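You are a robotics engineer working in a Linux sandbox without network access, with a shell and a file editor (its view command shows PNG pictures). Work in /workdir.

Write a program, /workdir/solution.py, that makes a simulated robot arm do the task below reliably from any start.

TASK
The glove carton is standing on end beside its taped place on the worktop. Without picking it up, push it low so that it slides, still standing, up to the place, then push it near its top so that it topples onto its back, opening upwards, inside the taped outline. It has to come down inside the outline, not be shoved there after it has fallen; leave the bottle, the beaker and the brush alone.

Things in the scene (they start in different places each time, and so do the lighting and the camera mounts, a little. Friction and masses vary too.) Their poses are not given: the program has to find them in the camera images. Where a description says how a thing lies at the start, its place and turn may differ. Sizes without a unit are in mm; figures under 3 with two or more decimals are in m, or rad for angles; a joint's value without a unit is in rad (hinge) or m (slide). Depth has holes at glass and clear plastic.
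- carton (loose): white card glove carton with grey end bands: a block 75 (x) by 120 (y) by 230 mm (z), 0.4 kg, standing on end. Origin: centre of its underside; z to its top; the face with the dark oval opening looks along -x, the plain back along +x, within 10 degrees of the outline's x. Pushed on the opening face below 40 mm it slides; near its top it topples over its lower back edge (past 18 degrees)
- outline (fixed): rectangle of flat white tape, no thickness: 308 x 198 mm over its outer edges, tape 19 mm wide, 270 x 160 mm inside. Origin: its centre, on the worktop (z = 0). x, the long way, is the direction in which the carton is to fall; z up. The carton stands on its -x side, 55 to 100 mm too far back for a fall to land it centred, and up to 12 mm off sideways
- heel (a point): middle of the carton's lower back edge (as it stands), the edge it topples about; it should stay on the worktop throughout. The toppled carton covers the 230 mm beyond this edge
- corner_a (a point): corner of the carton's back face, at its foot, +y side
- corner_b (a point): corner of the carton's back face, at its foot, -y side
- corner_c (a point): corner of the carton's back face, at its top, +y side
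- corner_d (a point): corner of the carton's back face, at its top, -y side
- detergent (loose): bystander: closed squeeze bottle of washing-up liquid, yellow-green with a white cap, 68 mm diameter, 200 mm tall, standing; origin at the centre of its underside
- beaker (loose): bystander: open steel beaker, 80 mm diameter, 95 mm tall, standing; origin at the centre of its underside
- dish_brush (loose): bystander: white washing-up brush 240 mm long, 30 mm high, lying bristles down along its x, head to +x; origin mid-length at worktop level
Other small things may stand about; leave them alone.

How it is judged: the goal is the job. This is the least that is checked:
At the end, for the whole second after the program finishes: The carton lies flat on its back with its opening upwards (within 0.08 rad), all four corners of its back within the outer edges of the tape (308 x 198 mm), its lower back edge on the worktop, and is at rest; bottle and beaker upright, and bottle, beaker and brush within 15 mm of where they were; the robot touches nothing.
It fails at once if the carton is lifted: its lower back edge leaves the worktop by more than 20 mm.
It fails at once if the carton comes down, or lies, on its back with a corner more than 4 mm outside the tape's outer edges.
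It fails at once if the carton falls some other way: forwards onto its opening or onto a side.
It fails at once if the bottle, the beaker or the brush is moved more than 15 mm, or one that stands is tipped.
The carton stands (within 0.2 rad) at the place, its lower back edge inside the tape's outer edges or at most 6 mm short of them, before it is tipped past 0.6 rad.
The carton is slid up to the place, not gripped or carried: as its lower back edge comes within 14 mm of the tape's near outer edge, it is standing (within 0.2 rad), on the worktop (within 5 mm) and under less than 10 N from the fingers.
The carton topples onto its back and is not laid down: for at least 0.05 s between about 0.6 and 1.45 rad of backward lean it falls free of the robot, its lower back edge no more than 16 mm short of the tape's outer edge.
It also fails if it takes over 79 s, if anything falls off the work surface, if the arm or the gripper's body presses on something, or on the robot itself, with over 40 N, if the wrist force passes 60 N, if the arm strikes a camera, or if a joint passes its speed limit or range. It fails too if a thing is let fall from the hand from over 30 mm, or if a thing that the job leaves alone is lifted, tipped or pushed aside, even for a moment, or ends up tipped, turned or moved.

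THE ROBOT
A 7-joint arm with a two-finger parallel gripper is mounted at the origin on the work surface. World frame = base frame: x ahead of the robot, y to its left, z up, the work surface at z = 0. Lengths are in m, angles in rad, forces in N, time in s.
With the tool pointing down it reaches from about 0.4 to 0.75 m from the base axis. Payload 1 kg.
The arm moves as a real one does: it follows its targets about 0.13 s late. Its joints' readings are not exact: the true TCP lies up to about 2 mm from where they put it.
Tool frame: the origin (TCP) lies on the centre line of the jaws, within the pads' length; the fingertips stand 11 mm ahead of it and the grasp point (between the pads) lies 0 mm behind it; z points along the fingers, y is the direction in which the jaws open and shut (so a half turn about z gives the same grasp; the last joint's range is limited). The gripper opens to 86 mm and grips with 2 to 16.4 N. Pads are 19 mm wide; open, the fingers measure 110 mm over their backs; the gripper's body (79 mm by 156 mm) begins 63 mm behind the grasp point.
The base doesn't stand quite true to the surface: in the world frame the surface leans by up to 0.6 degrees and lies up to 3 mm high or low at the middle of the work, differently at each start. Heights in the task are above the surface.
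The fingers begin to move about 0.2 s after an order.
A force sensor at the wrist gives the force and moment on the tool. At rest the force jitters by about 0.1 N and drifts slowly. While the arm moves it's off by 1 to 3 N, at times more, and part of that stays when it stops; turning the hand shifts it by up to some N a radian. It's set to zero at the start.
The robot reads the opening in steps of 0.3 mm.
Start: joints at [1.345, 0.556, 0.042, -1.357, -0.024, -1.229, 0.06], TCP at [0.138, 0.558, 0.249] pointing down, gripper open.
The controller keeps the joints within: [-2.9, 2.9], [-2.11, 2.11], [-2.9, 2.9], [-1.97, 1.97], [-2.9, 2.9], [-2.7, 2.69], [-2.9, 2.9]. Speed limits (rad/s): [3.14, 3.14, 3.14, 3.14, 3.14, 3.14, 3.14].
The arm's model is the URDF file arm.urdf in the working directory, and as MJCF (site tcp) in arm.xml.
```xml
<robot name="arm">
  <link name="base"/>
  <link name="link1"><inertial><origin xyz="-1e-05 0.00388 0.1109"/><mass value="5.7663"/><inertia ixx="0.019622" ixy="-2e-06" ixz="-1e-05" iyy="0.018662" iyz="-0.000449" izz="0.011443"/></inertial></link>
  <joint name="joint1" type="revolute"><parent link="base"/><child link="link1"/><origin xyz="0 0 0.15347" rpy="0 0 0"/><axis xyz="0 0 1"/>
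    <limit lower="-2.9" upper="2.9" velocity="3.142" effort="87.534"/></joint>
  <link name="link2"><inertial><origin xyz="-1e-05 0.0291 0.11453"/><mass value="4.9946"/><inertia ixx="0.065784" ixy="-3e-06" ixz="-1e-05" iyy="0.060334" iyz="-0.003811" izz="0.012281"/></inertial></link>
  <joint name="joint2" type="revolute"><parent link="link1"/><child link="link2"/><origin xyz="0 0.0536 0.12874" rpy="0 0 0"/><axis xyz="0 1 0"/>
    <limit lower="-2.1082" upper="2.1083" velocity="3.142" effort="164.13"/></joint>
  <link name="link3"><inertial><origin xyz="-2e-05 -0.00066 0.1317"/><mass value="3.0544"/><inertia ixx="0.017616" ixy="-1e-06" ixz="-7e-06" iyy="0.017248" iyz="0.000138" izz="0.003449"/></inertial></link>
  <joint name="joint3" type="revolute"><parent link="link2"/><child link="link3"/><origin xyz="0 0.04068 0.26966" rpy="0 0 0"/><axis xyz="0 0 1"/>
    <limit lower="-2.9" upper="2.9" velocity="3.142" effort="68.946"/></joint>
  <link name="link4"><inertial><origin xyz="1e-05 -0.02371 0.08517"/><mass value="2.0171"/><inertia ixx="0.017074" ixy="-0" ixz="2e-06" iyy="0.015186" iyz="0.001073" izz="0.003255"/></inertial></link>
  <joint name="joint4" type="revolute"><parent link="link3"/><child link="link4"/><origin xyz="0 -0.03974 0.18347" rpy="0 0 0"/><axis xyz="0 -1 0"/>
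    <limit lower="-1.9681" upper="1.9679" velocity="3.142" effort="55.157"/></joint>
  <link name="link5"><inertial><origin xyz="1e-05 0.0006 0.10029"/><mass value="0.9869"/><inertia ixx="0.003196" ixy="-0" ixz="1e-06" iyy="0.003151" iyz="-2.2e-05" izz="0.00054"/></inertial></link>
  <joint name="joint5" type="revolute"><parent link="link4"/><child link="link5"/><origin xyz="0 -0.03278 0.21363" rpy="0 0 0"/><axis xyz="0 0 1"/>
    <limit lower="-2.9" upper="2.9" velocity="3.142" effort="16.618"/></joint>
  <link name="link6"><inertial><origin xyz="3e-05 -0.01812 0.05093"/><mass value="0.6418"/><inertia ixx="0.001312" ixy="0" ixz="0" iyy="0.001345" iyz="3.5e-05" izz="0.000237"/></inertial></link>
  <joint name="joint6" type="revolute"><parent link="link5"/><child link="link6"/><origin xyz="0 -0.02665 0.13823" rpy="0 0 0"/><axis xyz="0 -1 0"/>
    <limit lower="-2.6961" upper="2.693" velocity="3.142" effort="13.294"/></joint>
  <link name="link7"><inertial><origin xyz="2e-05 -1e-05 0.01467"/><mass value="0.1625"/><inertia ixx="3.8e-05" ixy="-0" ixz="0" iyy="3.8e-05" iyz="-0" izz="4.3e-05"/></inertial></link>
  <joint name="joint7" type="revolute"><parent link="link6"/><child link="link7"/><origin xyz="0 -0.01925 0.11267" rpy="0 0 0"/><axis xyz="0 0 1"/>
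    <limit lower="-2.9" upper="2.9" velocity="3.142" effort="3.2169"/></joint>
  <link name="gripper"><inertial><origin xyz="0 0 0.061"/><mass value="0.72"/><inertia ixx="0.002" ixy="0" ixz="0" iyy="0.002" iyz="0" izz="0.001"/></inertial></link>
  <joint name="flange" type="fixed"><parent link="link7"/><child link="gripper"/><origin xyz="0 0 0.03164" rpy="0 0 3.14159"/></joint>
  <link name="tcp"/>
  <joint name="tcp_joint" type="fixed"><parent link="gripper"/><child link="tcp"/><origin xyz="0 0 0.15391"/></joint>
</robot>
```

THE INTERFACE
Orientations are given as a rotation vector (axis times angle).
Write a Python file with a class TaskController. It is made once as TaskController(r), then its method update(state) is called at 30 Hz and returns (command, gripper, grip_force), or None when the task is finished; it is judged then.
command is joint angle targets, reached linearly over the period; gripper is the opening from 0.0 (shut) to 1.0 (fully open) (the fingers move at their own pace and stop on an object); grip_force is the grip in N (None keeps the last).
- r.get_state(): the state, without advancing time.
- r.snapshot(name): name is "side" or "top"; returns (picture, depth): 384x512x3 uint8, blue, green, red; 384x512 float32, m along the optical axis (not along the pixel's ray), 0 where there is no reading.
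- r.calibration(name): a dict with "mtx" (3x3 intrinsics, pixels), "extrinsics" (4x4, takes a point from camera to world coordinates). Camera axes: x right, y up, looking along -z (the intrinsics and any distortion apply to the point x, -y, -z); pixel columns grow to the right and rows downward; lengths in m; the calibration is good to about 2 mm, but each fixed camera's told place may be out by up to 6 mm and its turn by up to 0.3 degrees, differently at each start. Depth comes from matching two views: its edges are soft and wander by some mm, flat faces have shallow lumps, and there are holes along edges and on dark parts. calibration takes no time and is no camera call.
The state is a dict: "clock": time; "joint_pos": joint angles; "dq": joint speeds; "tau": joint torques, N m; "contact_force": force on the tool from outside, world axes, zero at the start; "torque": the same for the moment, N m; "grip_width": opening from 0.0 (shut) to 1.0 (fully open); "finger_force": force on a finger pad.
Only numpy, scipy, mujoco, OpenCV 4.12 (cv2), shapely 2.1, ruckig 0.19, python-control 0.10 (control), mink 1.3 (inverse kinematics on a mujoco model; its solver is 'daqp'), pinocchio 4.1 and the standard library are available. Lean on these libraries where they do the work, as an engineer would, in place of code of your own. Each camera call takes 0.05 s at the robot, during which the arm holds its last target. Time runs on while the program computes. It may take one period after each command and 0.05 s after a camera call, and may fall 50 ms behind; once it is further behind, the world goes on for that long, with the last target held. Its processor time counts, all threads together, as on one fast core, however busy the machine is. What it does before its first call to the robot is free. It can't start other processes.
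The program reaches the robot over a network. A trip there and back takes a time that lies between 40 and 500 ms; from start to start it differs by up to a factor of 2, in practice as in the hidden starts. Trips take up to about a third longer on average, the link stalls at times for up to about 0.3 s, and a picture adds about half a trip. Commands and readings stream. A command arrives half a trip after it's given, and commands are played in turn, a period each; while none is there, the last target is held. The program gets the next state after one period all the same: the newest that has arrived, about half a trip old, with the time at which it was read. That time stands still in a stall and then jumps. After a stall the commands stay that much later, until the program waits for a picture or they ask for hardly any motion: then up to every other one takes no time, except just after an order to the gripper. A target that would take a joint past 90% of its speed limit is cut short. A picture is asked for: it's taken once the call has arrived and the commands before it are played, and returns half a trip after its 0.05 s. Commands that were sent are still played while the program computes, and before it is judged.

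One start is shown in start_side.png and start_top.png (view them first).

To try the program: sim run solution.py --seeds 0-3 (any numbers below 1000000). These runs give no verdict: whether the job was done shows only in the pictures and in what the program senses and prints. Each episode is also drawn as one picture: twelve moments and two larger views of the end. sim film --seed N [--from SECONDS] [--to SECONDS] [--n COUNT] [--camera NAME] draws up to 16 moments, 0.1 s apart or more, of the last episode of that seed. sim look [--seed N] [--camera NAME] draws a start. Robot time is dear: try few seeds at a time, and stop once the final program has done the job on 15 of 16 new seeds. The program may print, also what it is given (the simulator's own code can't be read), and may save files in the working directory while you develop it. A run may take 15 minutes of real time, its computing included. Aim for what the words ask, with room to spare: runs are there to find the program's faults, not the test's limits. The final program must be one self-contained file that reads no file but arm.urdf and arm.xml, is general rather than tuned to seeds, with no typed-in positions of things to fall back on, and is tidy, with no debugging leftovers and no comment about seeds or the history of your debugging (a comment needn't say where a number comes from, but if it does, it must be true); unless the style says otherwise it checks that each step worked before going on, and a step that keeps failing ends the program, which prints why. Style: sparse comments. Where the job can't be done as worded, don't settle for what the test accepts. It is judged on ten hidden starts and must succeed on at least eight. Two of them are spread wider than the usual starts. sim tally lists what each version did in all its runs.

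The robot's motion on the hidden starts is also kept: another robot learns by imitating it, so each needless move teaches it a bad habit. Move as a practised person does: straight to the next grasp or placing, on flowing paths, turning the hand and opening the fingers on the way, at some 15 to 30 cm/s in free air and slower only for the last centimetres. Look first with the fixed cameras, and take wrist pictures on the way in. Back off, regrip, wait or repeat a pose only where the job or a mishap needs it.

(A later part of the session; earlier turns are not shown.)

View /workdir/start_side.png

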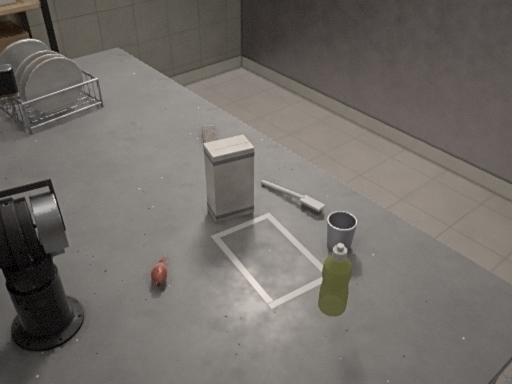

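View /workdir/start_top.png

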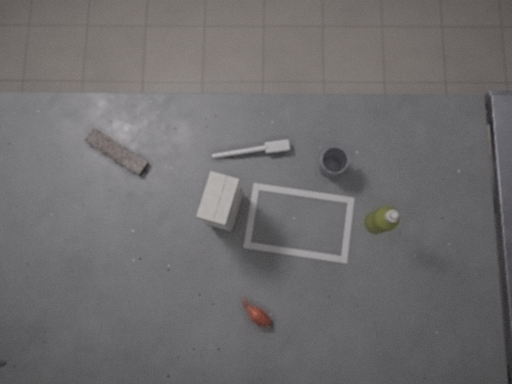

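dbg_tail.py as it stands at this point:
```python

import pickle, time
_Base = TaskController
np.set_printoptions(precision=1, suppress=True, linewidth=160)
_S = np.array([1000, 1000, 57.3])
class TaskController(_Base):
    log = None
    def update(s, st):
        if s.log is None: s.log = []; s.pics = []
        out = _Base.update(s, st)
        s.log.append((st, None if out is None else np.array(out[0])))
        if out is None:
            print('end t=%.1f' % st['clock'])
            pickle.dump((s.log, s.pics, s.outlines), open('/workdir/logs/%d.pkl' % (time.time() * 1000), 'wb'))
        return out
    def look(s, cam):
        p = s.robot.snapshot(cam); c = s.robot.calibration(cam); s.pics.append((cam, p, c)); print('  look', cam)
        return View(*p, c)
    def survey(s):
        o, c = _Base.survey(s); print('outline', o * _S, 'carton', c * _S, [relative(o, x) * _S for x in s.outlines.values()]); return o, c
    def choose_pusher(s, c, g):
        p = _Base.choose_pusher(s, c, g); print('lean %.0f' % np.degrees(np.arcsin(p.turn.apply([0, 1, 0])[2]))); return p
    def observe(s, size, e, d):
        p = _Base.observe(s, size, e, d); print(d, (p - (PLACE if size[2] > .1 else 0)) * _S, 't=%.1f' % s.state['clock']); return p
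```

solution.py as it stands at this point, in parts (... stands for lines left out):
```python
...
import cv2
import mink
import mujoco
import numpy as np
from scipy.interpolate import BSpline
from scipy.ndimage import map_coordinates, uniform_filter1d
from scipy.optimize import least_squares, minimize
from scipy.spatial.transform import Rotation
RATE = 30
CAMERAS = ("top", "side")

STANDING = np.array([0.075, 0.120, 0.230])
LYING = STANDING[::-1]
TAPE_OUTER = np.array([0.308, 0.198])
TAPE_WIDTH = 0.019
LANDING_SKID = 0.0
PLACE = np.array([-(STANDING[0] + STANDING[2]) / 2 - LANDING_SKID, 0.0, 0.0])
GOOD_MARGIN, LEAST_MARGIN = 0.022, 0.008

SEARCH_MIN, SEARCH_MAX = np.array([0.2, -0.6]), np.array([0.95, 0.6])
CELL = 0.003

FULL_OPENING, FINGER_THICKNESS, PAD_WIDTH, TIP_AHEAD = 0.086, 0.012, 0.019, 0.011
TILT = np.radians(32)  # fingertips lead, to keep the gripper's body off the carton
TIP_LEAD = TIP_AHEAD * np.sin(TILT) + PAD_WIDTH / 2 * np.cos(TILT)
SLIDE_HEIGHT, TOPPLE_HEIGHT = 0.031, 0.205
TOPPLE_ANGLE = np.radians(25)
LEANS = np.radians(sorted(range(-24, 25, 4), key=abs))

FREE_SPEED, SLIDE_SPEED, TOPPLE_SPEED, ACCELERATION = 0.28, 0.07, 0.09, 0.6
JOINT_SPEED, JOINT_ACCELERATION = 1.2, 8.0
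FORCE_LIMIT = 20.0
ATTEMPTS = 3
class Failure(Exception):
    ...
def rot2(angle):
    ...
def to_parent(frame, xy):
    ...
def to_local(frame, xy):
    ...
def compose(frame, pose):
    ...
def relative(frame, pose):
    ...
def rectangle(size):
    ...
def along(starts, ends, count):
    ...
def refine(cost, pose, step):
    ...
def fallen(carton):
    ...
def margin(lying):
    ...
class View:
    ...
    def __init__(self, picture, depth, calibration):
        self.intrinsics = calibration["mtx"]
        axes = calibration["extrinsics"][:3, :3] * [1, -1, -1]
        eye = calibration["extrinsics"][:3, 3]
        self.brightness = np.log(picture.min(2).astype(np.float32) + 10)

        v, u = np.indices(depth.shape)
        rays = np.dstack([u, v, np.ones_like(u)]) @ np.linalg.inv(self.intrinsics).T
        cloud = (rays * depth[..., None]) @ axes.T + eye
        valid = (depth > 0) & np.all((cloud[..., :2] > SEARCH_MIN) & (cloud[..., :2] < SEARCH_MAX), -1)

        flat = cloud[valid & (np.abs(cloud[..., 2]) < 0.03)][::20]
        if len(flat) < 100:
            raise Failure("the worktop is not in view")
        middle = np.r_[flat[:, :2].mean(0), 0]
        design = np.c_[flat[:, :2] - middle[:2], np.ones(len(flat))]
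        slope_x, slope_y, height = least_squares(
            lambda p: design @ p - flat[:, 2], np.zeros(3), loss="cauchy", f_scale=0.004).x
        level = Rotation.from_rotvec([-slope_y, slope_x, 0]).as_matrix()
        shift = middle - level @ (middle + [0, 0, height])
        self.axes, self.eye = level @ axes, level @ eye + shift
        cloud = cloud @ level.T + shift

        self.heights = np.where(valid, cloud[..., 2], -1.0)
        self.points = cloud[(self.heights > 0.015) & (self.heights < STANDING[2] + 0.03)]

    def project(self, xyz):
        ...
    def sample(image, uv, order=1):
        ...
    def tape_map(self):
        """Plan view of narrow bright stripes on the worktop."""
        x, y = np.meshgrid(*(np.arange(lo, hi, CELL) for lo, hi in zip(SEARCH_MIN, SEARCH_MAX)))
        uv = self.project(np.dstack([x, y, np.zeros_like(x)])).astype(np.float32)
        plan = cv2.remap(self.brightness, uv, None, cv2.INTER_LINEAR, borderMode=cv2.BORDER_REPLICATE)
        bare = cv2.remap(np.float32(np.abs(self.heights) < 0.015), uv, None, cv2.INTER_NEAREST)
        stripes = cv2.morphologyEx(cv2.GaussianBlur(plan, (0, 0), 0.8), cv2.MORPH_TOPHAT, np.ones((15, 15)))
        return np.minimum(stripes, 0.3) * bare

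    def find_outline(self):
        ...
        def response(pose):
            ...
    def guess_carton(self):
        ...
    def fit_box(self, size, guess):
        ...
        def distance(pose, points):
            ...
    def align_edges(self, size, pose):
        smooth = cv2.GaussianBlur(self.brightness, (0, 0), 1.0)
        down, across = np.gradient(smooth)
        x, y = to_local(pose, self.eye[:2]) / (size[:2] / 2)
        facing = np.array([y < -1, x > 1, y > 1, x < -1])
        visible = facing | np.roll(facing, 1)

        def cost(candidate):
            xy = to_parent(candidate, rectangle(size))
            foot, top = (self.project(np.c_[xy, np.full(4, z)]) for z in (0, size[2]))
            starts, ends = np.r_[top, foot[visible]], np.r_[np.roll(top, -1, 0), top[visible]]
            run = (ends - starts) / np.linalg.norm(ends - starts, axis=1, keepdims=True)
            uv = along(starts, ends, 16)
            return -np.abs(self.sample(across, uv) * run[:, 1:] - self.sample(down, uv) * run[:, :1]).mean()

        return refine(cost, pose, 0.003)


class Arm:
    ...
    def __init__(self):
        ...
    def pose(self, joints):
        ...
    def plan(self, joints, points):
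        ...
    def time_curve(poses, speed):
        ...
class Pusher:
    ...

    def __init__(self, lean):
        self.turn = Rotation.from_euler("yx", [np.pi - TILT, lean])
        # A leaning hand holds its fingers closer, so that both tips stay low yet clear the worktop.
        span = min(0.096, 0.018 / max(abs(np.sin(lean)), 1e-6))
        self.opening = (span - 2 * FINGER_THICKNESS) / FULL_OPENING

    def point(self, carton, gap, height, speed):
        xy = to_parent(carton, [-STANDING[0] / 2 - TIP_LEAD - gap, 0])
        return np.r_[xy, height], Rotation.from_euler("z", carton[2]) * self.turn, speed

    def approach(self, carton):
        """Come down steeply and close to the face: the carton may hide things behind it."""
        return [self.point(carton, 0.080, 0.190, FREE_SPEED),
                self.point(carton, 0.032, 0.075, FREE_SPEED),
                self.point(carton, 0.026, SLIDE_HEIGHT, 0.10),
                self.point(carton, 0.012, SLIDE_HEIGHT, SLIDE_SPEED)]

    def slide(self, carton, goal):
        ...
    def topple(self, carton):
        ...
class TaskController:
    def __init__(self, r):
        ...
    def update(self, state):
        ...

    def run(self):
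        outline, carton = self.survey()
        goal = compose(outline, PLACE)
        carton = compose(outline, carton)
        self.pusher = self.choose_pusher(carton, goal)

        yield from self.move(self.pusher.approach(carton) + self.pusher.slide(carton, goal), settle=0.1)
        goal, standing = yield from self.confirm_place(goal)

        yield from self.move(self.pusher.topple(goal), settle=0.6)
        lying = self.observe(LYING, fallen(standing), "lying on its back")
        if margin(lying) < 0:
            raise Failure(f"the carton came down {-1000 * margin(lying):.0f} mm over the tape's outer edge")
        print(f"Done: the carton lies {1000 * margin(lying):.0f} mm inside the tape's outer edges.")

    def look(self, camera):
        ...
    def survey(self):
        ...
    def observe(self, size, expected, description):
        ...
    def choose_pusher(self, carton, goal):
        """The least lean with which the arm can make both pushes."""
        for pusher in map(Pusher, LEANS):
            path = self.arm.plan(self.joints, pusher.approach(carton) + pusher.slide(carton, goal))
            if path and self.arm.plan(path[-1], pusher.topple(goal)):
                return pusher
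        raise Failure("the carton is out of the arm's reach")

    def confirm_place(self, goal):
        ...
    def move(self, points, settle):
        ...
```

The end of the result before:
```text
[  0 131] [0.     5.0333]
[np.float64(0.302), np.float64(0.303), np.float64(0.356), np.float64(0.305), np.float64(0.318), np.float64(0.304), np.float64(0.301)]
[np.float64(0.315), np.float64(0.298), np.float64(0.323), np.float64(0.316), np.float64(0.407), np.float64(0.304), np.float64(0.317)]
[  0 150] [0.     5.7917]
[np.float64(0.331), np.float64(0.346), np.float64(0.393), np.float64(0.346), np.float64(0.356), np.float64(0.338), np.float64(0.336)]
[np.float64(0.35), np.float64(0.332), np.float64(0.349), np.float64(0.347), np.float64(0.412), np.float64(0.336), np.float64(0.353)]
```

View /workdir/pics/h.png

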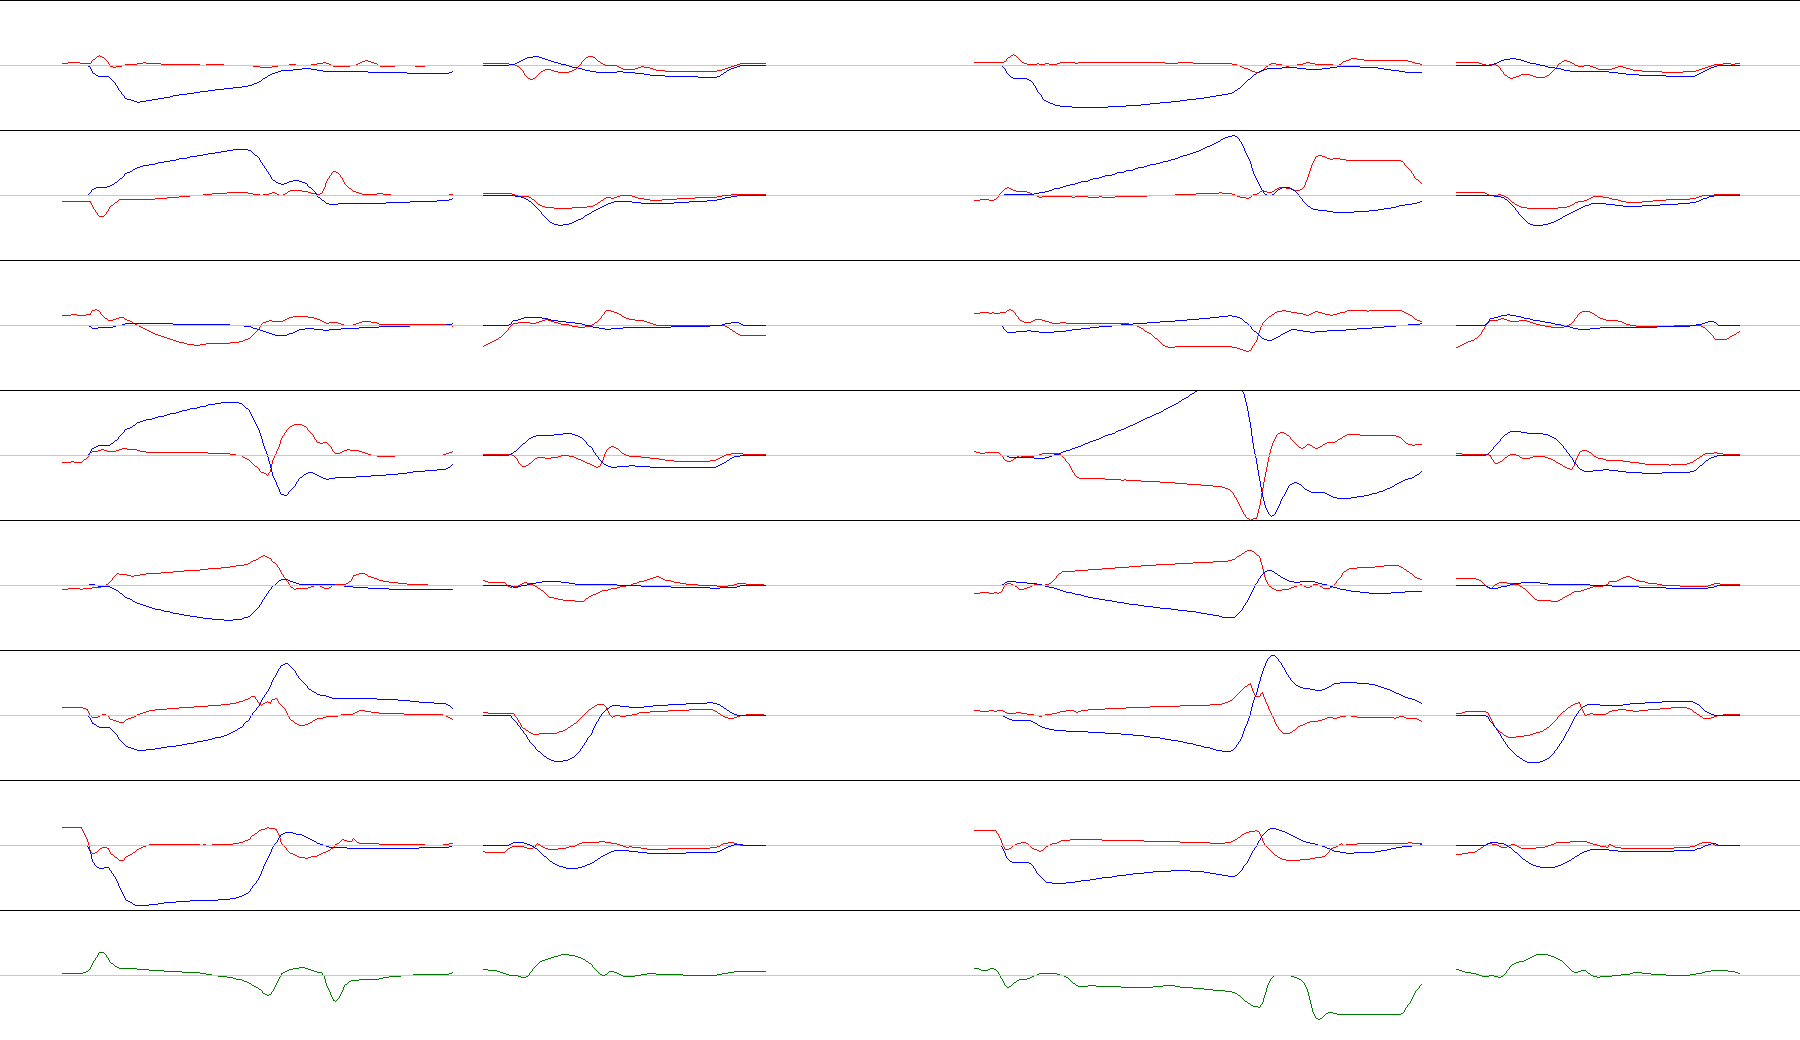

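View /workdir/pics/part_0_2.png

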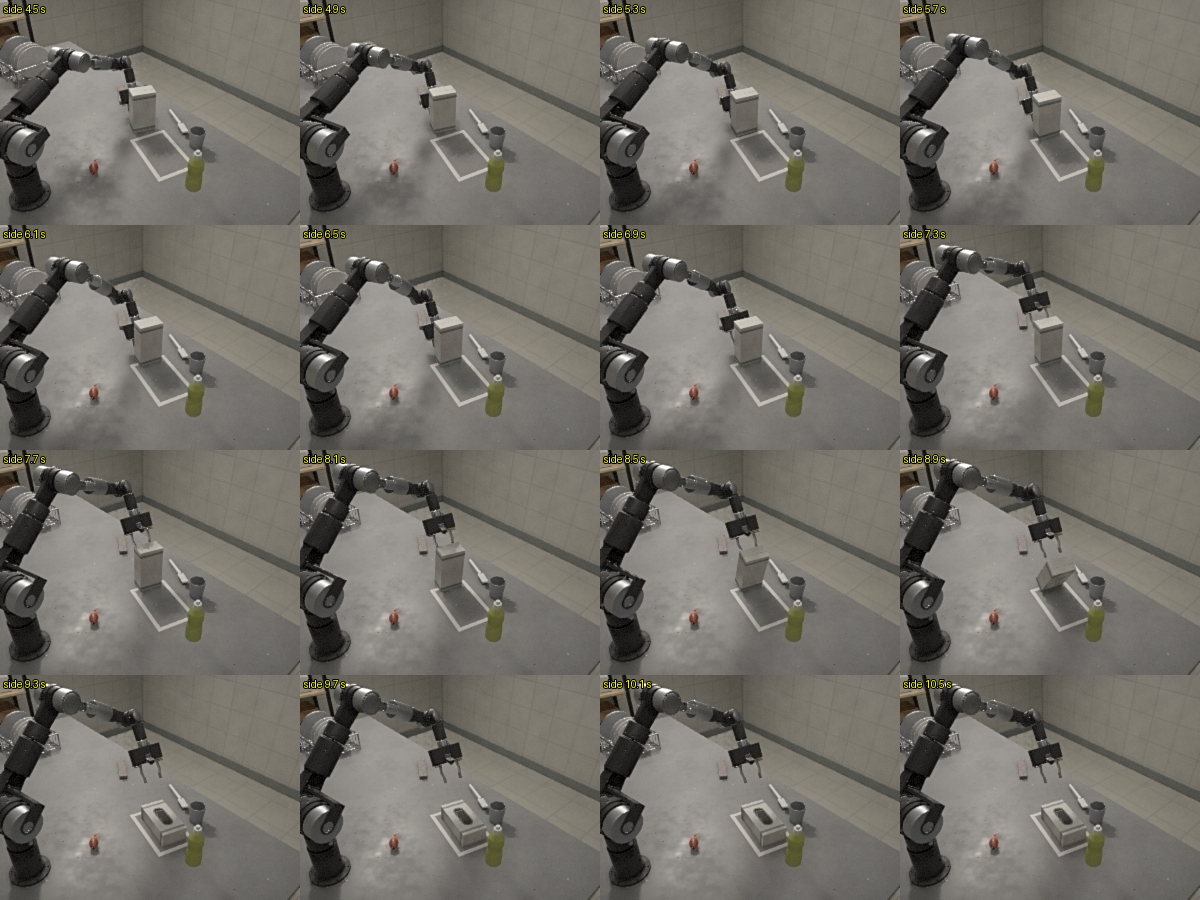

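```bash
cd /workdir; for s in $(seq 148 399); do p=$(sim look --seed $s --camera top | awk '{print $2}'); mv $p looks/$s.png; done; ls looks | wc -l
cat > t3.py <<'E'
import pickle,glob
from solution import *
np.set_printoptions(precision=0,suppress=True,linewidth=150)
S=np.array([1000,1000,57.3])
def red(v,im):
    b,g,r=im.astype(float).transpose(2,0,1); m=(r>1.6*g)&(r>60); m[:250]=0; vv,u=np.nonzero(m)
    if len(u)<30: return None
    ray=v.axes@np.linalg.inv(v.intrinsics)@[u.mean(),vv.mean(),1]; return (v.eye+ray*(.02-v.eye[2])/ray[2])[:2]
ref=[]
for f in sorted(glob.glob('data/*.pkl')):
    d=pickle.load(open(f,'rb')); ref.append(red(View(*d['top'],d['ctop']),d['top'][0]))
print(np.array(ref)*1000); ref=np.mean(ref,0)
cal=d['ctop']; E=cal['extrinsics']; E[:3,3]=[.415,-.069,1.29]; E[:3,:3]=Rotation.from_euler('zy',[-np.pi/2,-.16]).as_matrix()
v,u=np.indices((384,512)); rays=np.dstack([u,v,np.ones_like(u)])@np.linalg.inv(cal['mtx']).T@(E[:3,:3]*[1,-1,-1]).T
dep=(-1.29/rays[...,2]).astype('f4')
out=[]
for f in sorted(glob.glob('looks/*.png')):
    im=cv2.imread(f); V=View(im,dep,cal); o=V.find_outline()
    if o is None: print('none',f); continue
    r=red(V,im)
    if r is not None: o[:2]+=ref-r
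    o[2]-=np.pi; out.append([int(f[6:9]),*o])
out=np.array(out); np.save('outl.npy',out)
print(np.percentile(out[:,1:]*S,[0,2,10,50,90,98,100],axis=0))
w=np.array([np.hypot(*to_parent(o[1:],[-.46,0])) for o in out]); k=np.argsort(w)
for i in list(k[:8])+list(k[-14:]): print(int(out[i,0]),out[i,1:]*S,'wrist %.0f carton %.0f'%(w[i]*1000,1000*np.hypot(*to_parent(out[i,1:],[-.23,0]))))
im=np.full((700,700,3),255,'u1')
for o in out:
    a,b=[tuple(np.int32([350-p[1]*1400,700-(p[0]-.3)*1400])) for p in (o[1:3],to_parent(o[1:],[-.03,0]))]; cv2.line(im,a,b,(0,0,0)); cv2.circle(im,a,2,(0,0,255),-1)
cv2.imwrite('pics/h.png',im)
E
python3 t3.py
```

View /workdir/pics/h.png

```text
300
[[270. -40.]
 [273. -47.]
 [272. -48.]
 [270. -53.]
 [272. -48.]
 [271. -41.]
 [271. -47.]
 [270. -56.]]
[[ 417. -260. -108.]
 [ 438. -233. -106.]
 [ 469. -194. -104.]
 [ 549.  -94.  -89.]
 [ 620.   23.  -77.]
 [ 650.   51.  -73.]
 [ 671.   79.  -71.]]
329 [ 543. -146.  -72.] wrist 498 carton 479
230 [ 566. -163.  -71.] wrist 500 carton 496
306 [ 533. -193.  -77.] wrist 502 carton 484
162 [ 511. -157.  -78.] wrist 510 carton 469
149 [ 503. -171.  -81.] wrist 514 carton 469
138 [ 549. -171.  -76.] wrist 518 carton 496
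189 [ 560. -260.  -80.] wrist 520 carton 522
127 [ 573. -188.  -75.] wrist 522 carton 515
258 [ 560.  -47. -105.] wrist 784 carton 642
131 [ 578.  -24. -100.] wrist 788 carton 652
388 [ 582.  -32. -101.] wrist 789 carton 654
100 [ 525.    4. -107.] wrist 794 carton 633
365 [ 645. -133. -100.] wrist 794 carton 692
342 [ 549.   -6. -104.] wrist 795 carton 644
108 [600.  23. -95.] wrist 798 carton 668
250 [566.  27. -99.] wrist 798 carton 653
192 [ 556.  -22. -105.] wrist 799 carton 649
330 [563.  63. -98.] wrist 811 carton 660
209 [ 564.   -8. -105.] wrist 812 carton 660
109 [599.  47. -95.] wrist 813 carton 677
249 [ 539.   43. -105.] wrist 817 carton 653
242 [ 579.   34. -104.] wrist 841 carton 685
```

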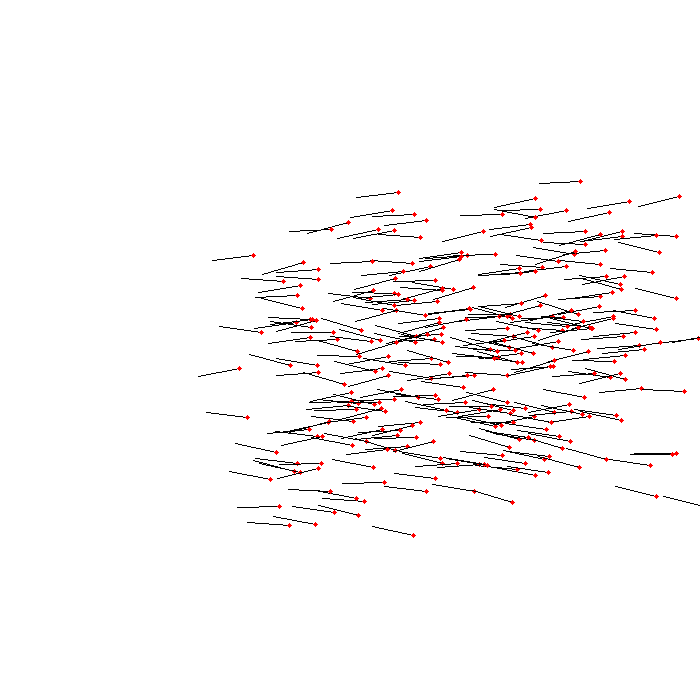

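```bash
cd /workdir; python3 - <<'E'
s=open('solution.py').read()
s=s.replace("SLIDE_HEIGHT, TOPPLE_HEIGHT = 0.031","SLIDE_HEIGHT, TOPPLE_HEIGHT = 0.035")
s=s.replace("LANDING_SKID = 0.0\n","LANDING_SKID = 0.003\n")
s=s.replace('''    def point(self, carton, gap, height, speed):
        xy = to_parent(carton, [-STANDING[0] / 2 - TIP_LEAD - gap, 0])''','''    def point(self, carton, gap, height, speed, aside=0.0):
        xy = to_parent(carton, [-STANDING[0] / 2 - TIP_LEAD - gap, aside])''')
s=s.replace('''    def approach(self, carton):''','''    def approach(self, carton, hand):''')
s=s.replace('''        return [self.point(carton, 0.080, 0.190, FREE_SPEED),
                self.point(carton, 0.032, 0.075, FREE_SPEED),
                self.point(carton, 0.026, SLIDE_HEIGHT, 0.10),
                self.point(carton, 0.012, SLIDE_HEIGHT, SLIDE_SPEED)]''','''        aside = to_local(carton, hand[:2])[1]
        return [self.point(carton, 0.075, 0.170, FREE_SPEED, 0.30 * aside),
                self.point(carton, 0.034, 0.075, FREE_SPEED, 0.05 * aside),
                self.point(carton, 0.024, SLIDE_HEIGHT + 0.003, 0.10),
                self.point(carton, 0.011, SLIDE_HEIGHT, SLIDE_SPEED)]''')
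s=s.replace("pusher.approach(carton)","pusher.approach(carton, self.arm.pose(self.joints)[0])")
open('solution.py','w').write(s)
E
cat > mc.py <<'E'
import time,collections
from solution import *
np.set_printoptions(precision=2,suppress=True,linewidth=170)
q0=np.array([1.345, 0.556, 0.042, -1.357, -0.024, -1.229, 0.06])
class R:
    def get_state(s): return dict(joint_pos=q0)
tc=TaskController(R()); arm=tc.arm
rng=np.random.default_rng(0); L=collections.Counter(); res=[]
def box(lo,hi): return np.stack(np.meshgrid(*[np.linspace(a,b,7) for a,b in zip(lo,hi)]),-1).reshape(-1,3)
body=box([-.0395,-.078,-.154],[.0395,.078,-.063])
for sd,*o in np.load('outl.npy'):
    o=np.array(o); rel=np.array([rng.uniform(-.2525,-.2075),rng.uniform(-.012,.012),np.radians(rng.uniform(-10,10))])
    c=compose(o,rel); g=compose(o,PLACE); t=time.process_time()
    try: p=tc.choose_pusher(c,g)
    except Failure as e: print(sd,o*[1,1,57.3],rel*[1,1,57.3],time.process_time()-t); L['fail']+=1; continue
    t=time.process_time()-t
    L[round(np.degrees(np.arcsin(p.turn.apply([0,1,0])[2])))]+=1
    A=arm.plan(q0,p.approach(c,arm.pose(q0)[0])+p.slide(c,g)); cl=[];lo=[];low=[]
    for q in A:
        pos,r=arm.pose(q); w=r.apply(body)+pos; lo.append(w[:,2].min()); l=to_local(c,pos[:2])
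        if l[0]<-.0375-TIP_LEAD:
            d=np.abs(np.c_[to_local(c,w[:,:2]),w[:,2]-.115])-STANDING/2; cl.append(np.linalg.norm(np.maximum(d,0),axis=1).min())
        if pos[2]<.048: low.append(-l[0]-.0375)
    res.append([t,len(A)/30,min(cl)*1e3,min(lo)*1e3,max(low)*1e3,np.max(A,0)[3]])
print(sorted(L.items(),key=str)); print('cpu T bodyclear bodylow lowbehind q4max\n',np.percentile(res,[0,5,50,95,100],axis=0))
E
OMP_NUM_THREADS=1 python3 mc.py
python3 - <<'E'
import cv2,numpy as np
ims=[cv2.resize(cv2.imread('/workdir/looks/%d.png'%s)[60:260,50:250],(400,400)) for s in (242,249,109,209,330,192,250,108,342,365,388,258)]
cv2.imwrite('/workdir/pics/h.png',np.vstack([np.hstack(ims[i:i+4]) for i in range(0,12,4)]))
E
```

View /workdir/pics/h.png

```text
[(-4, 3), (0, 290), (16, 1), (24, 1), (4, 4), (8, 1)]
cpu T bodyclear bodylow lowbehind q4max
 [[ 0.03  3.37 13.37 32.96 37.22 -1.36]
 [ 0.03  3.67 13.66 67.49 37.44 -1.36]
 [ 0.04  4.13 14.63 67.5  38.26 -1.3 ]
 [ 0.04  4.67 15.82 67.5  39.12 -0.54]
 [ 0.18  5.03 16.03 67.5  39.23 -0.26]]
```

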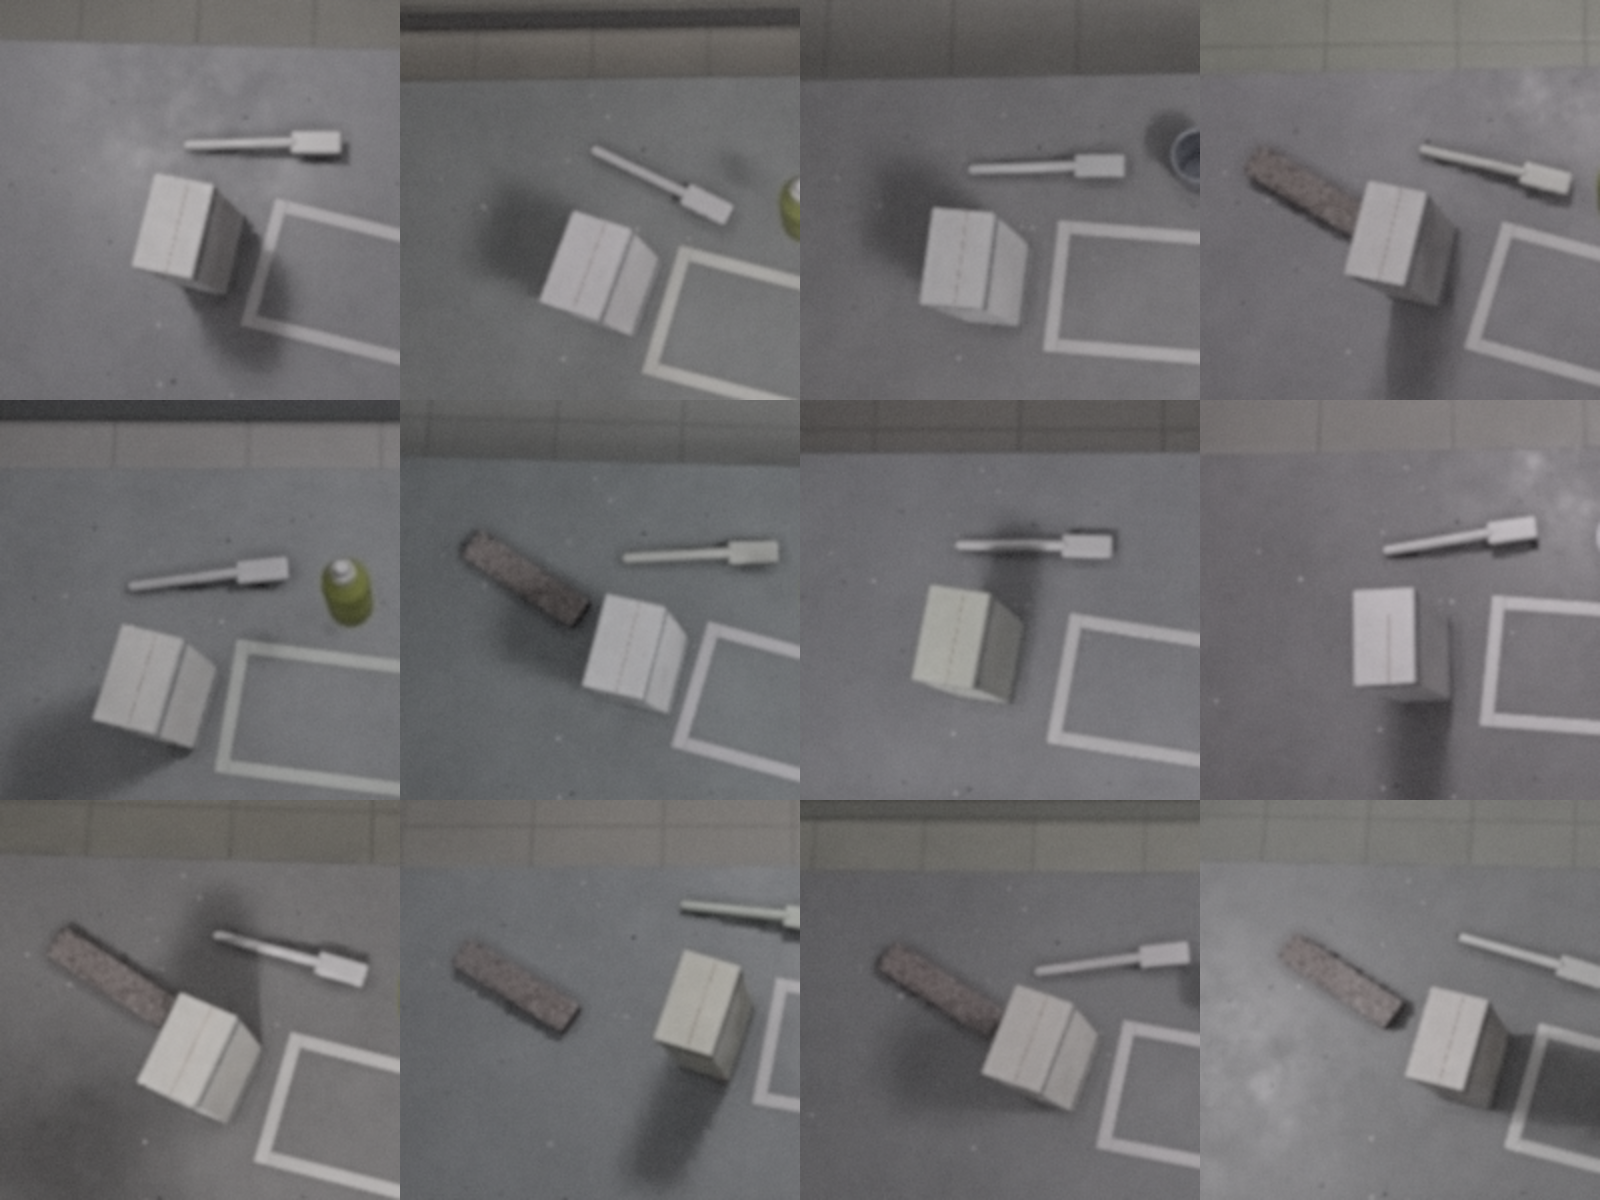

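```bash
cd /workdir; python3 - <<'E'
s=open('dbg_tail.py').read()
s=s.replace("""            print('end t=%.1f' % st['clock'])
""","""            print('end t=%.1f' % st['clock'], 'min z %.1f' % (1000 * min(s.arm.pose(x['joint_pos'])[0][2] for x, _ in s.log)), 'finger %.1f' % max(x['finger_force'] for x, _ in s.log))
""")
open('dbg_tail.py','w').write(s)
E
cat solution.py dbg_tail.py > dbg.py; sim run dbg.py --seeds 242,249,209,388,131,329
```

```text
seed 242: ran (11.14 s, 0.42 s of it while the program computed)
  peaks (forces smoothed over 0.04 s; joint_speed as a share of its limit): {'wrist_N': 1.93, 'joint_speed': 0.2}
  printed:
    outline [577.4  41.1 257.3] carton [-219.4   -4.6    1.7] [array([-0.6,  0.2,  0.1]), array([ 0.6, -0.2, -0.1])]
    lean 8
      look top
    standing at the place [-10.   -2.8  -4.4] t=4.9
      look top
    standing at the place [ 5.   2.2 -1.7] t=5.8
      look top
    lying on its back [10.1  4.   0.4] t=9.4
    Done: the carton lies 28 mm inside the tape's outer edges.
    end t=9.4 min z 28.6 finger 1.1
seed 249: ran (10.15 s, 0.44 s of it while the program computed)
  peaks (forces smoothed over 0.04 s; joint_speed as a share of its limit): {'wrist_N': 2.31, 'joint_speed': 0.21}
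  printed:
    outline [541.6  41.5 254.3] carton [-213.3    9.9   -3.7] [array([ 2.5, -3.4,  0. ]), array([-2.5,  3.4, -0. ])]
    lean 12
      look top
    standing at the place [-5.6  0.4 -0.7] t=4.8
      look top
    lying on its back [-1.2  1.6  0.9] t=8.4
    Done: the carton lies 36 mm inside the tape's outer edges.
    end t=8.4 min z 27.4 finger 1.2
seed 209: ran (11.02 s, 0.41 s of it while the program computed)
  peaks (forces smoothed over 0.04 s; joint_speed as a share of its limit): {'wrist_N': 1.47, 'joint_speed': 0.21}
  printed:
    outline [567.5 -20.1 253. ] carton [-245.     4.2    3.5] [array([2.4, 1.4, 0.3]), array([-2.4, -1.4, -0.3])]
    lean 8
      look top
    standing at the place [ 0.3  0.9 -2.4] t=5.5
      look top
    lying on its back [ 5.9  1.4 -0.1] t=9.2
    Done: the carton lies 33 mm inside the tape's outer edges.
    end t=9.2 min z 27.9 finger 0.9
seed 388: ran (10.42 s, 0.43 s of it while the program computed)
  peaks (forces smoothed over 0.04 s; joint_speed as a share of its limit): {'wrist_N': 2.33, 'joint_speed': 0.2}
  printed:
    outline [581.7 -27.8 260. ] carton [-223.9    9.5   -9.2] [array([-5.7, -1.5, -0.1]), array([5.7, 1.5, 0.1])]
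    lean 8
      look top
    standing at the place [ 4.5  1.2 -0.2] t=5.2
      look top
    lying on its back [3.5 3.2 0.3] t=8.7
    Done: the carton lies 35 mm inside the tape's outer edges.
    end t=8.7 min z 27.8 finger 1.8
seed 131: ran (10.93 s, 0.42 s of it while the program computed)
  peaks (forces smoothed over 0.04 s; joint_speed as a share of its limit): {'wrist_N': 1.26, 'joint_speed': 0.2}
  printed:
    outline [584.1 -31.1 257.8] carton [-247.9   11.1    0.4] [array([-0.4, -1.6,  0.1]), array([ 0.4,  1.6, -0.1])]
    lean 8
      look top
    standing at the place [-1.2  2.6 -0.4] t=5.5
      look top
    lying on its back [4.2 1.8 0.4] t=9.1
    Done: the carton lies 34 mm inside the tape's outer edges.
    end t=9.1 min z 28.0 finger 0.5
seed 329: ran (10.34 s, 0.34 s of it while the program computed)
  peaks (forces smoothed over 0.04 s; joint_speed as a share of its limit): {'wrist_N': 2.27, 'joint_speed': 0.2}
  printed:
    outline [ 539.8 -151.2  286.6] carton [-231.1    3.8    8.7] [array([ 2.4, -7.8,  0.1]), array([-2.4,  7.8, -0.1])]
    lean -4
      look top
    standing at the place [0.5 5.2 0.2] t=5.0
      look top
    lying on its back [4.3 0.7 0.3] t=8.6
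    Done: the carton lies 34 mm inside the tape's outer edges.
    end t=8.6 min z 33.3 finger 0.9
seed 131 drawn, picture: /workdir/pics/film_16_131.png
seed 209 drawn, picture: /workdir/pics/film_16_209.png
seed 242 drawn, picture: /workdir/pics/film_16_242.png
seed 249 drawn, picture: /workdir/pics/film_16_249.png
seed 329 drawn, picture: /workdir/pics/film_16_329.png
seed 388 drawn, picture: /workdir/pics/film_16_388.png
6 run
```

```bash
cd /workdir; cat > t4.py <<'E'
import pickle,glob,sys
from solution import *
np.set_printoptions(precision=1,suppress=True,linewidth=150)
S=np.array([1000,1000,57.3]); ims=[]
for f in sorted(glob.glob('logs/*.pkl'))[int(sys.argv[1]):]:
    log,pics,O=pickle.load(open(f,'rb'))
    for cam,p,c in pics[:-1]:
        v=View(*p,c); o=O[cam]; e=v.fit_box(STANDING,compose(o,PLACE))
        ae=v.align_edges; v.align_edges=lambda s,p:p; d=v.fit_box(STANDING,compose(o,PLACE))
        print(o*S,*[None if x is None else (relative(o,x)-PLACE)*S for x in (d,e)])
        im=cv2.resize(p[0],None,fx=4,fy=4,interpolation=cv2.INTER_CUBIC)
        for x,col in ((e,(0,0,255)),):
            if x is not None: cv2.polylines(im,[np.rint(v.project(np.c_[to_parent(x,rectangle(STANDING)),np.full(4,.23)])*4+1.5).astype(np.int32)],True,col)
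        u=(v.project(np.r_[compose(o,PLACE)[:2],.23])*4).astype(int); ims.append(im[u[1]-200:u[1]+200,u[0]-200:u[0]+200])
while len(ims)%4: ims.append(ims[0]*0)
cv2.imwrite('pics/h.png',np.vstack([np.hstack(ims[i:i+4]) for i in range(0,len(ims),4)]))
E
python3 t4.py 0
```

View /workdir/pics/h.png

View /workdir/pics/film_16_388.png

```text
[648.1  81.8 285.6] [-0.4  2.5 -0.7] [-1.4  1.3 -0.1]
[ 583.4 -156.8  255.6] [ 0.3  2.1 -1. ] [-0.7  2.8  1. ]
[581.2 -21.9 259.9] [5.1 6.9 1.8] [ 4.5  1.2 -0.2]
[537.7  40.1 254.3] [-4.8  1.1 -2.6] [-5.6  0.4 -0.7]
[568.1 -22.8 253.2] [ 2.4  2.9 -1.2] [ 0.3  0.9 -2.4]
[577.8  41.6 257.4] [-8.4 -1.1 -3.3] [-10.   -2.8  -4.4]
[577.8  41.6 257.4] [ 7.4  3.4 -2.4] [ 5.   2.2 -1.7]
[ 533.  -155.8  286.7] [-7.9  2.4  2. ] [0.5 5.2 0.2]
[582.7 -30.3 257.9] [0.2 4.6 1.3] [-1.2  2.6 -0.4]
```

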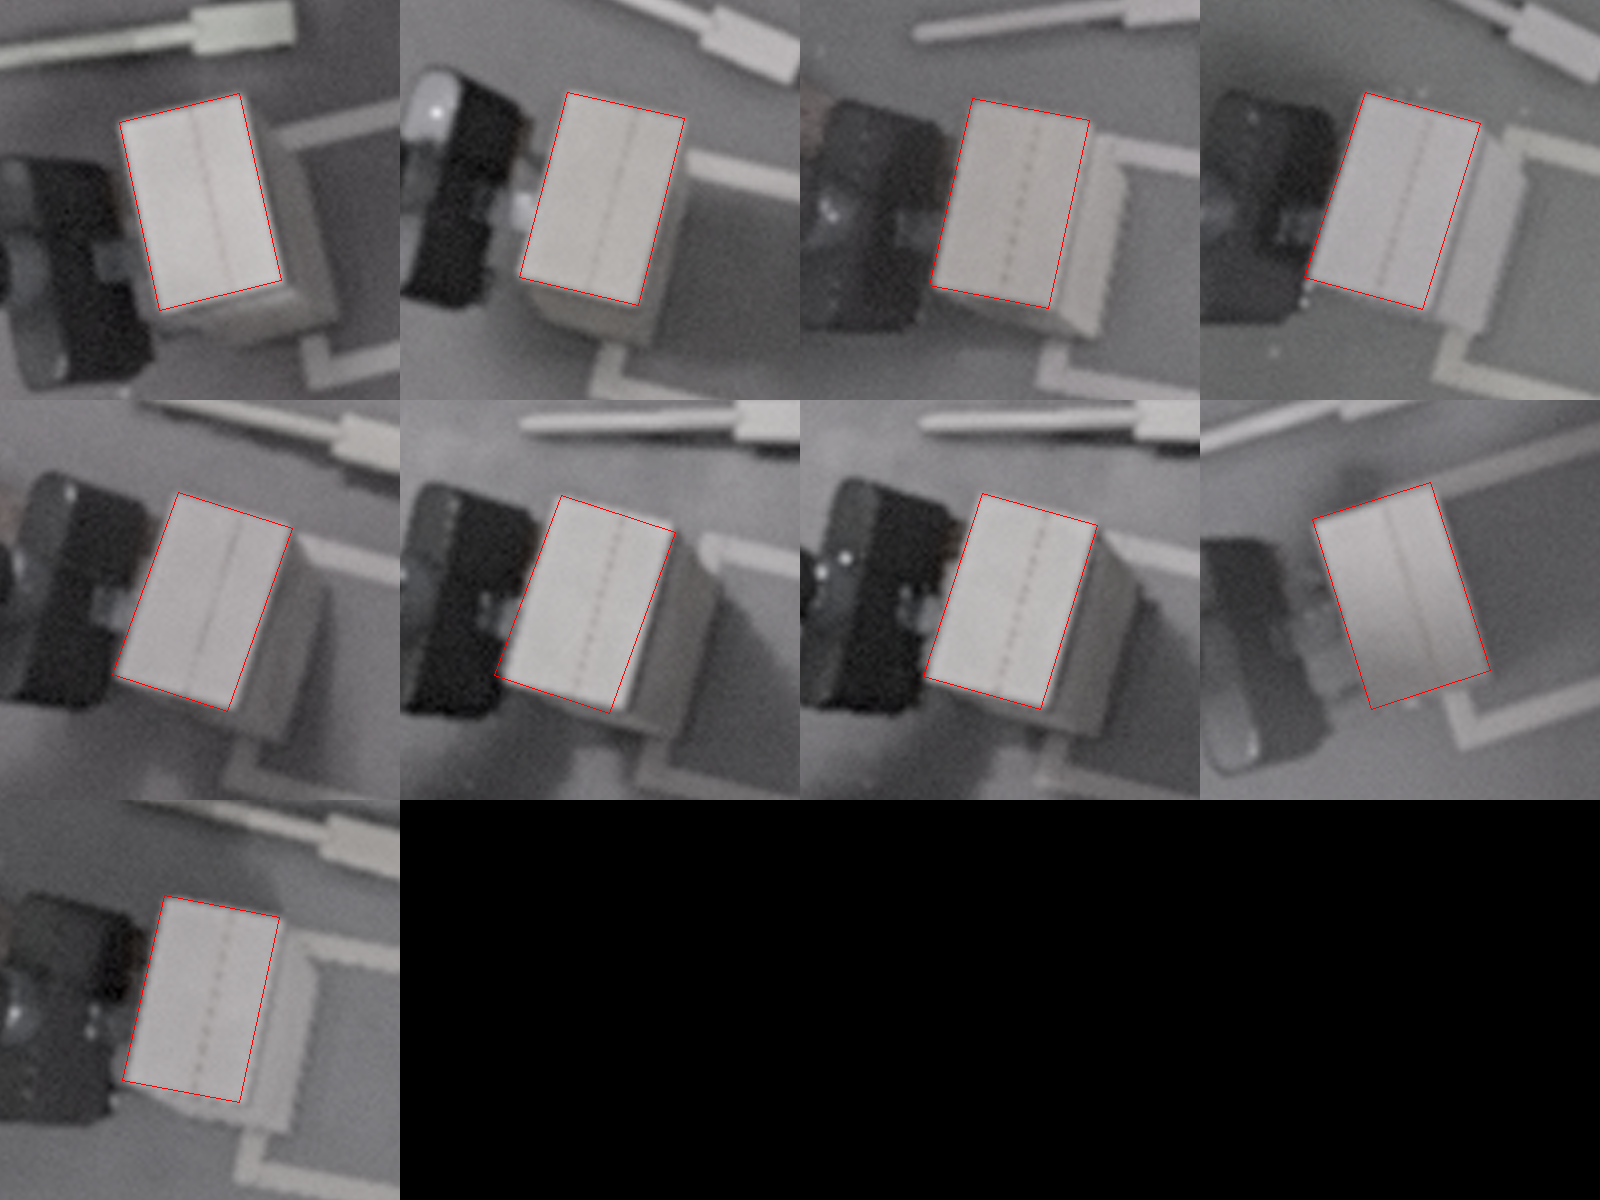

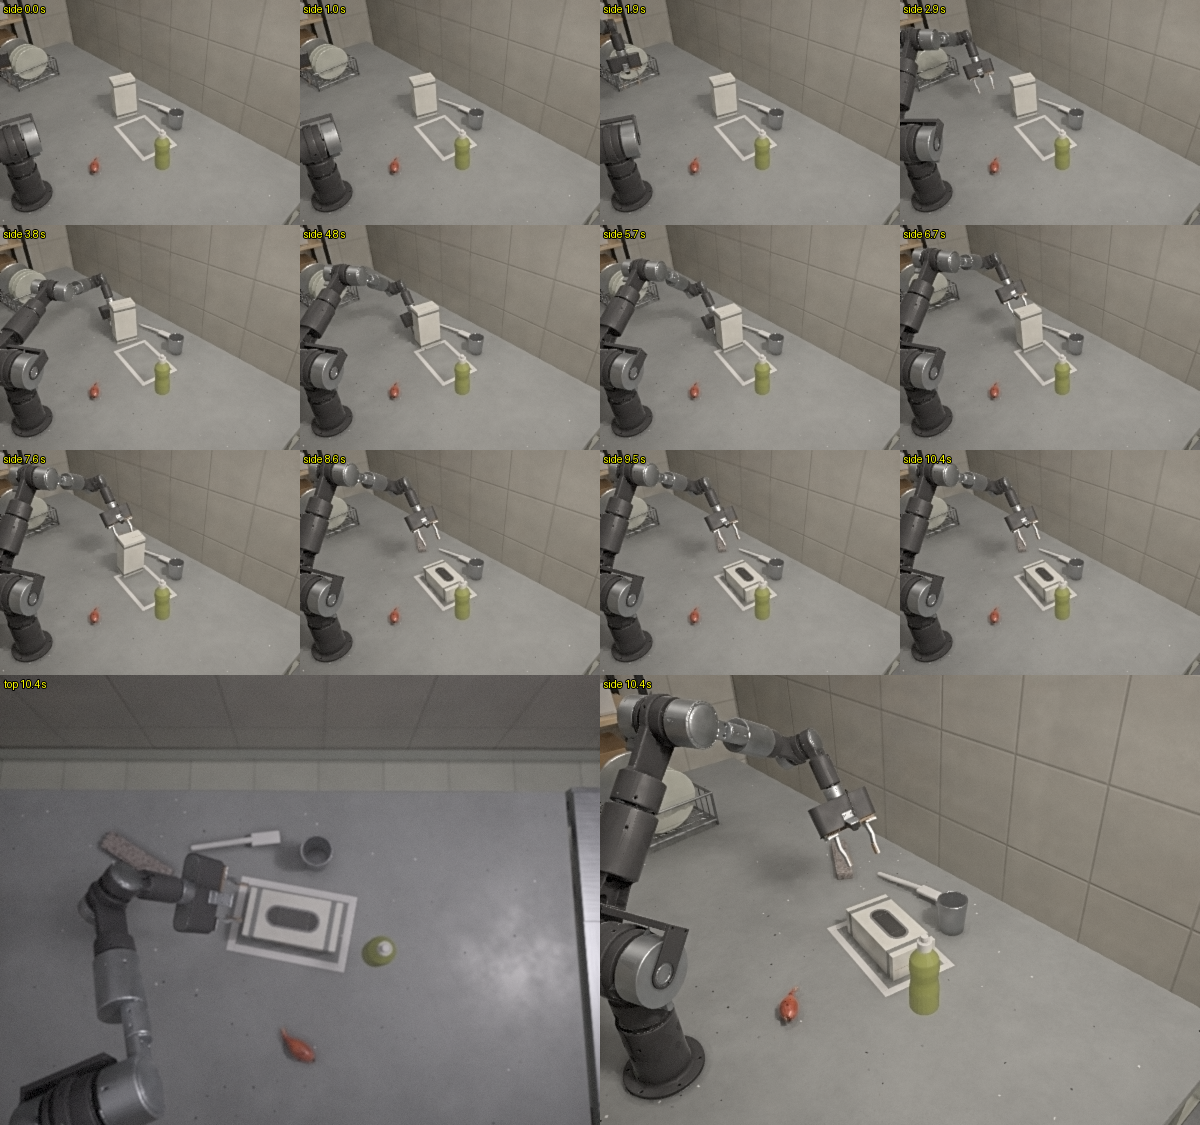

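```bash
cd /workdir; python3 - <<'E'
s=open('solution.py').read()
s=s.replace("self.brightness = np.log(picture.min(2).astype(np.float32) + 10)","self.whiteness = picture.min(2).astype(np.float32)")
s=s.replace("cv2.remap(self.brightness, uv","cv2.remap(np.log(self.whiteness + 10), uv")
s=s.replace("cv2.GaussianBlur(self.brightness, (0, 0), 1.0)","cv2.GaussianBlur(self.whiteness, (0, 0), 1.0)")
s=s.replace("""            return -np.abs(self.sample(across, uv) * run[:, 1:] - self.sample(down, uv) * run[:, :1]).mean()
""","""            contrast = self.sample(across, uv) * run[:, 1:] - self.sample(down, uv) * run[:, :1]
            return -np.sqrt(np.abs(contrast) + 1).mean()
""")
s=s.replace("LANDING_SKID = 0.003\n","LANDING_SKID = 0.005  # the heel slips forwards as the carton comes down\n")
open('solution.py','w').write(s)
E
python3 t4.py 0
cat > t5.py <<'E'
import pickle,glob
from solution import *
np.set_printoptions(precision=1,suppress=True,linewidth=150)
S=np.array([1000,1000,57.3])
for f in sorted(glob.glob('data/*.pkl')):
    d=pickle.load(open(f,'rb')); r=[]
    for n in ('top','top2','side','side2'):
        v=View(*d[n],d['c'+n.rstrip('2')]); o=v.find_outline(); o[2]-=np.pi; c=v.fit_box(STANDING,v.guess_carton()); r.append(None if c is None else relative(o,c)*S)
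    print(*r)
for f in sorted(glob.glob('logs/*.pkl')):
    log,pics,O=pickle.load(open(f,'rb')); cam,p,c=pics[-1]; v=View(*p,c)
    print(relative(O[cam],v.fit_box(LYING,O[cam]))*S, v.fit_box(STANDING,compose(O[cam],PLACE)), View(*pics[0][1],c).fit_box(LYING,O[cam]), np.array([s['finger_force'] for s,_ in log[85:160:4]]))
E
python3 t5.py
```

```text
[648.1  81.8 285.6] [ 1.6  2.4 -0.7] [ 0.7  1.1 -0.2]
[ 583.4 -156.8  255.6] [ 2.3  2.2 -0.9] [1.2 3.4 1.5]
[581.2 -21.9 259.9] [7.  6.7 2.1] [ 6.9  1.4 -0. ]
[537.7  40.1 254.3] [-2.9  0.7 -2.5] [-2.6  0.4 -0.6]
[568.1 -22.8 253.2] [ 4.5  2.9 -1.6] [ 2.6  1.2 -2.5]
[577.8  41.6 257.4] [-6.5 -1.5 -3.3] [-6.7 -1.9 -3.2]
[577.8  41.6 257.4] [ 9.3  3.7 -2.1] [ 7.3  2.5 -1.6]
[ 533.  -155.8  286.7] [-7.4  3.   2.3] [2.5 5.1 0.1]
[582.7 -30.3 257.9] [2.3 4.8 1.5] [ 1.6  2.1 -1. ]
[-238.1   -1.4   -1.5] [-238.2   -1.7   -1.4] [-239.6   -2.3   -0.9] [-239.6   -1.7   -1. ]
[-225.6    4.    -7.4] [-226.     4.5   -7.7] [-223.5    2.9   -7.5] [-223.4    2.9   -7.4]
[-216.4   10.9    4.4] [-216.4   10.8    4.7] [-217.4   10.7    4.5] [-217.4   10.     4.7]
[-247.6   -1.7   -6.6] [-247.5   -1.5   -6.6] [-246.7   -3.9   -6.8] [-246.    -3.6   -6.5]
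[-250.    -2.7   -7.9] [-249.9   -2.8   -7.9] [-252.3   -3.2   -8.1] [-252.6   -2.9   -8. ]
[-227.3   -2.5   -6.2] [-227.3   -2.2   -6.4] [-223.6   -3.7   -6.5] [-223.7   -3.5   -6.4]
[-249.9   11.6   -0.2] [-249.9   11.7   -0.2] [-244.4    9.5   -0.2] [-244.3    9.5   -0.3]
[-209.9    2.7    8.6] [-210.     2.9    8.7] [-205.9    0.4    8.7] [-205.5    0.3    8.4]
[1.5 2.3 0.3] None None [0.  0.  0.  0.  0.6 0.4 0.4 0.4 0.4 0.4 0.4 0.4 0.1 0.  0.  0.  0.  0.  0. ]
[ 0.4  5.7 -0.7] None None [0.  0.  0.  0.  0.  0.  0.  0.  0.  0.  1.1 0.9 0.8 0.7 0.6 0.5 0.5 0.  0. ]
[3.2 6.8 1. ] None None [0.  0.  0.  0.  0.7 0.6 0.6 0.7 0.7 0.6 0.6 0.7 0.5 0.3 0.  0.  0.  0.  0. ]
[-1.3  2.3  1.2] None None [0.  0.  0.  0.  0.8 0.7 0.7 0.7 0.6 0.7 0.5 0.3 0.3 0.  0.  0.  0.  0.  0. ]
[ 5.6  1.8 -0.3] None None [0.  0.  0.  0.  0.  0.5 0.5 0.5 0.5 0.5 0.5 0.4 0.5 0.5 0.4 0.4 0.  0.  0. ]
[10.   4.1  0.3] None None [0.  0.  0.  0.  0.  0.9 0.8 0.8 0.8 0.7 0.5 0.5 0.6 0.6 0.  0.  0.  0.  0. ]
[ 3.1  3.  -1.8] None None [0.  0.  0.  0.  0.6 0.4 0.8 0.6 0.6 0.6 0.7 0.6 0.3 0.1 0.  0.  0.  0.  0. ]
[4.6 1.7 0.3] None None [0.  0.  0.  0.  0.  0.4 0.4 0.4 0.4 0.4 0.4 0.4 0.5 0.4 0.  0.  0.  0.  0. ]
```

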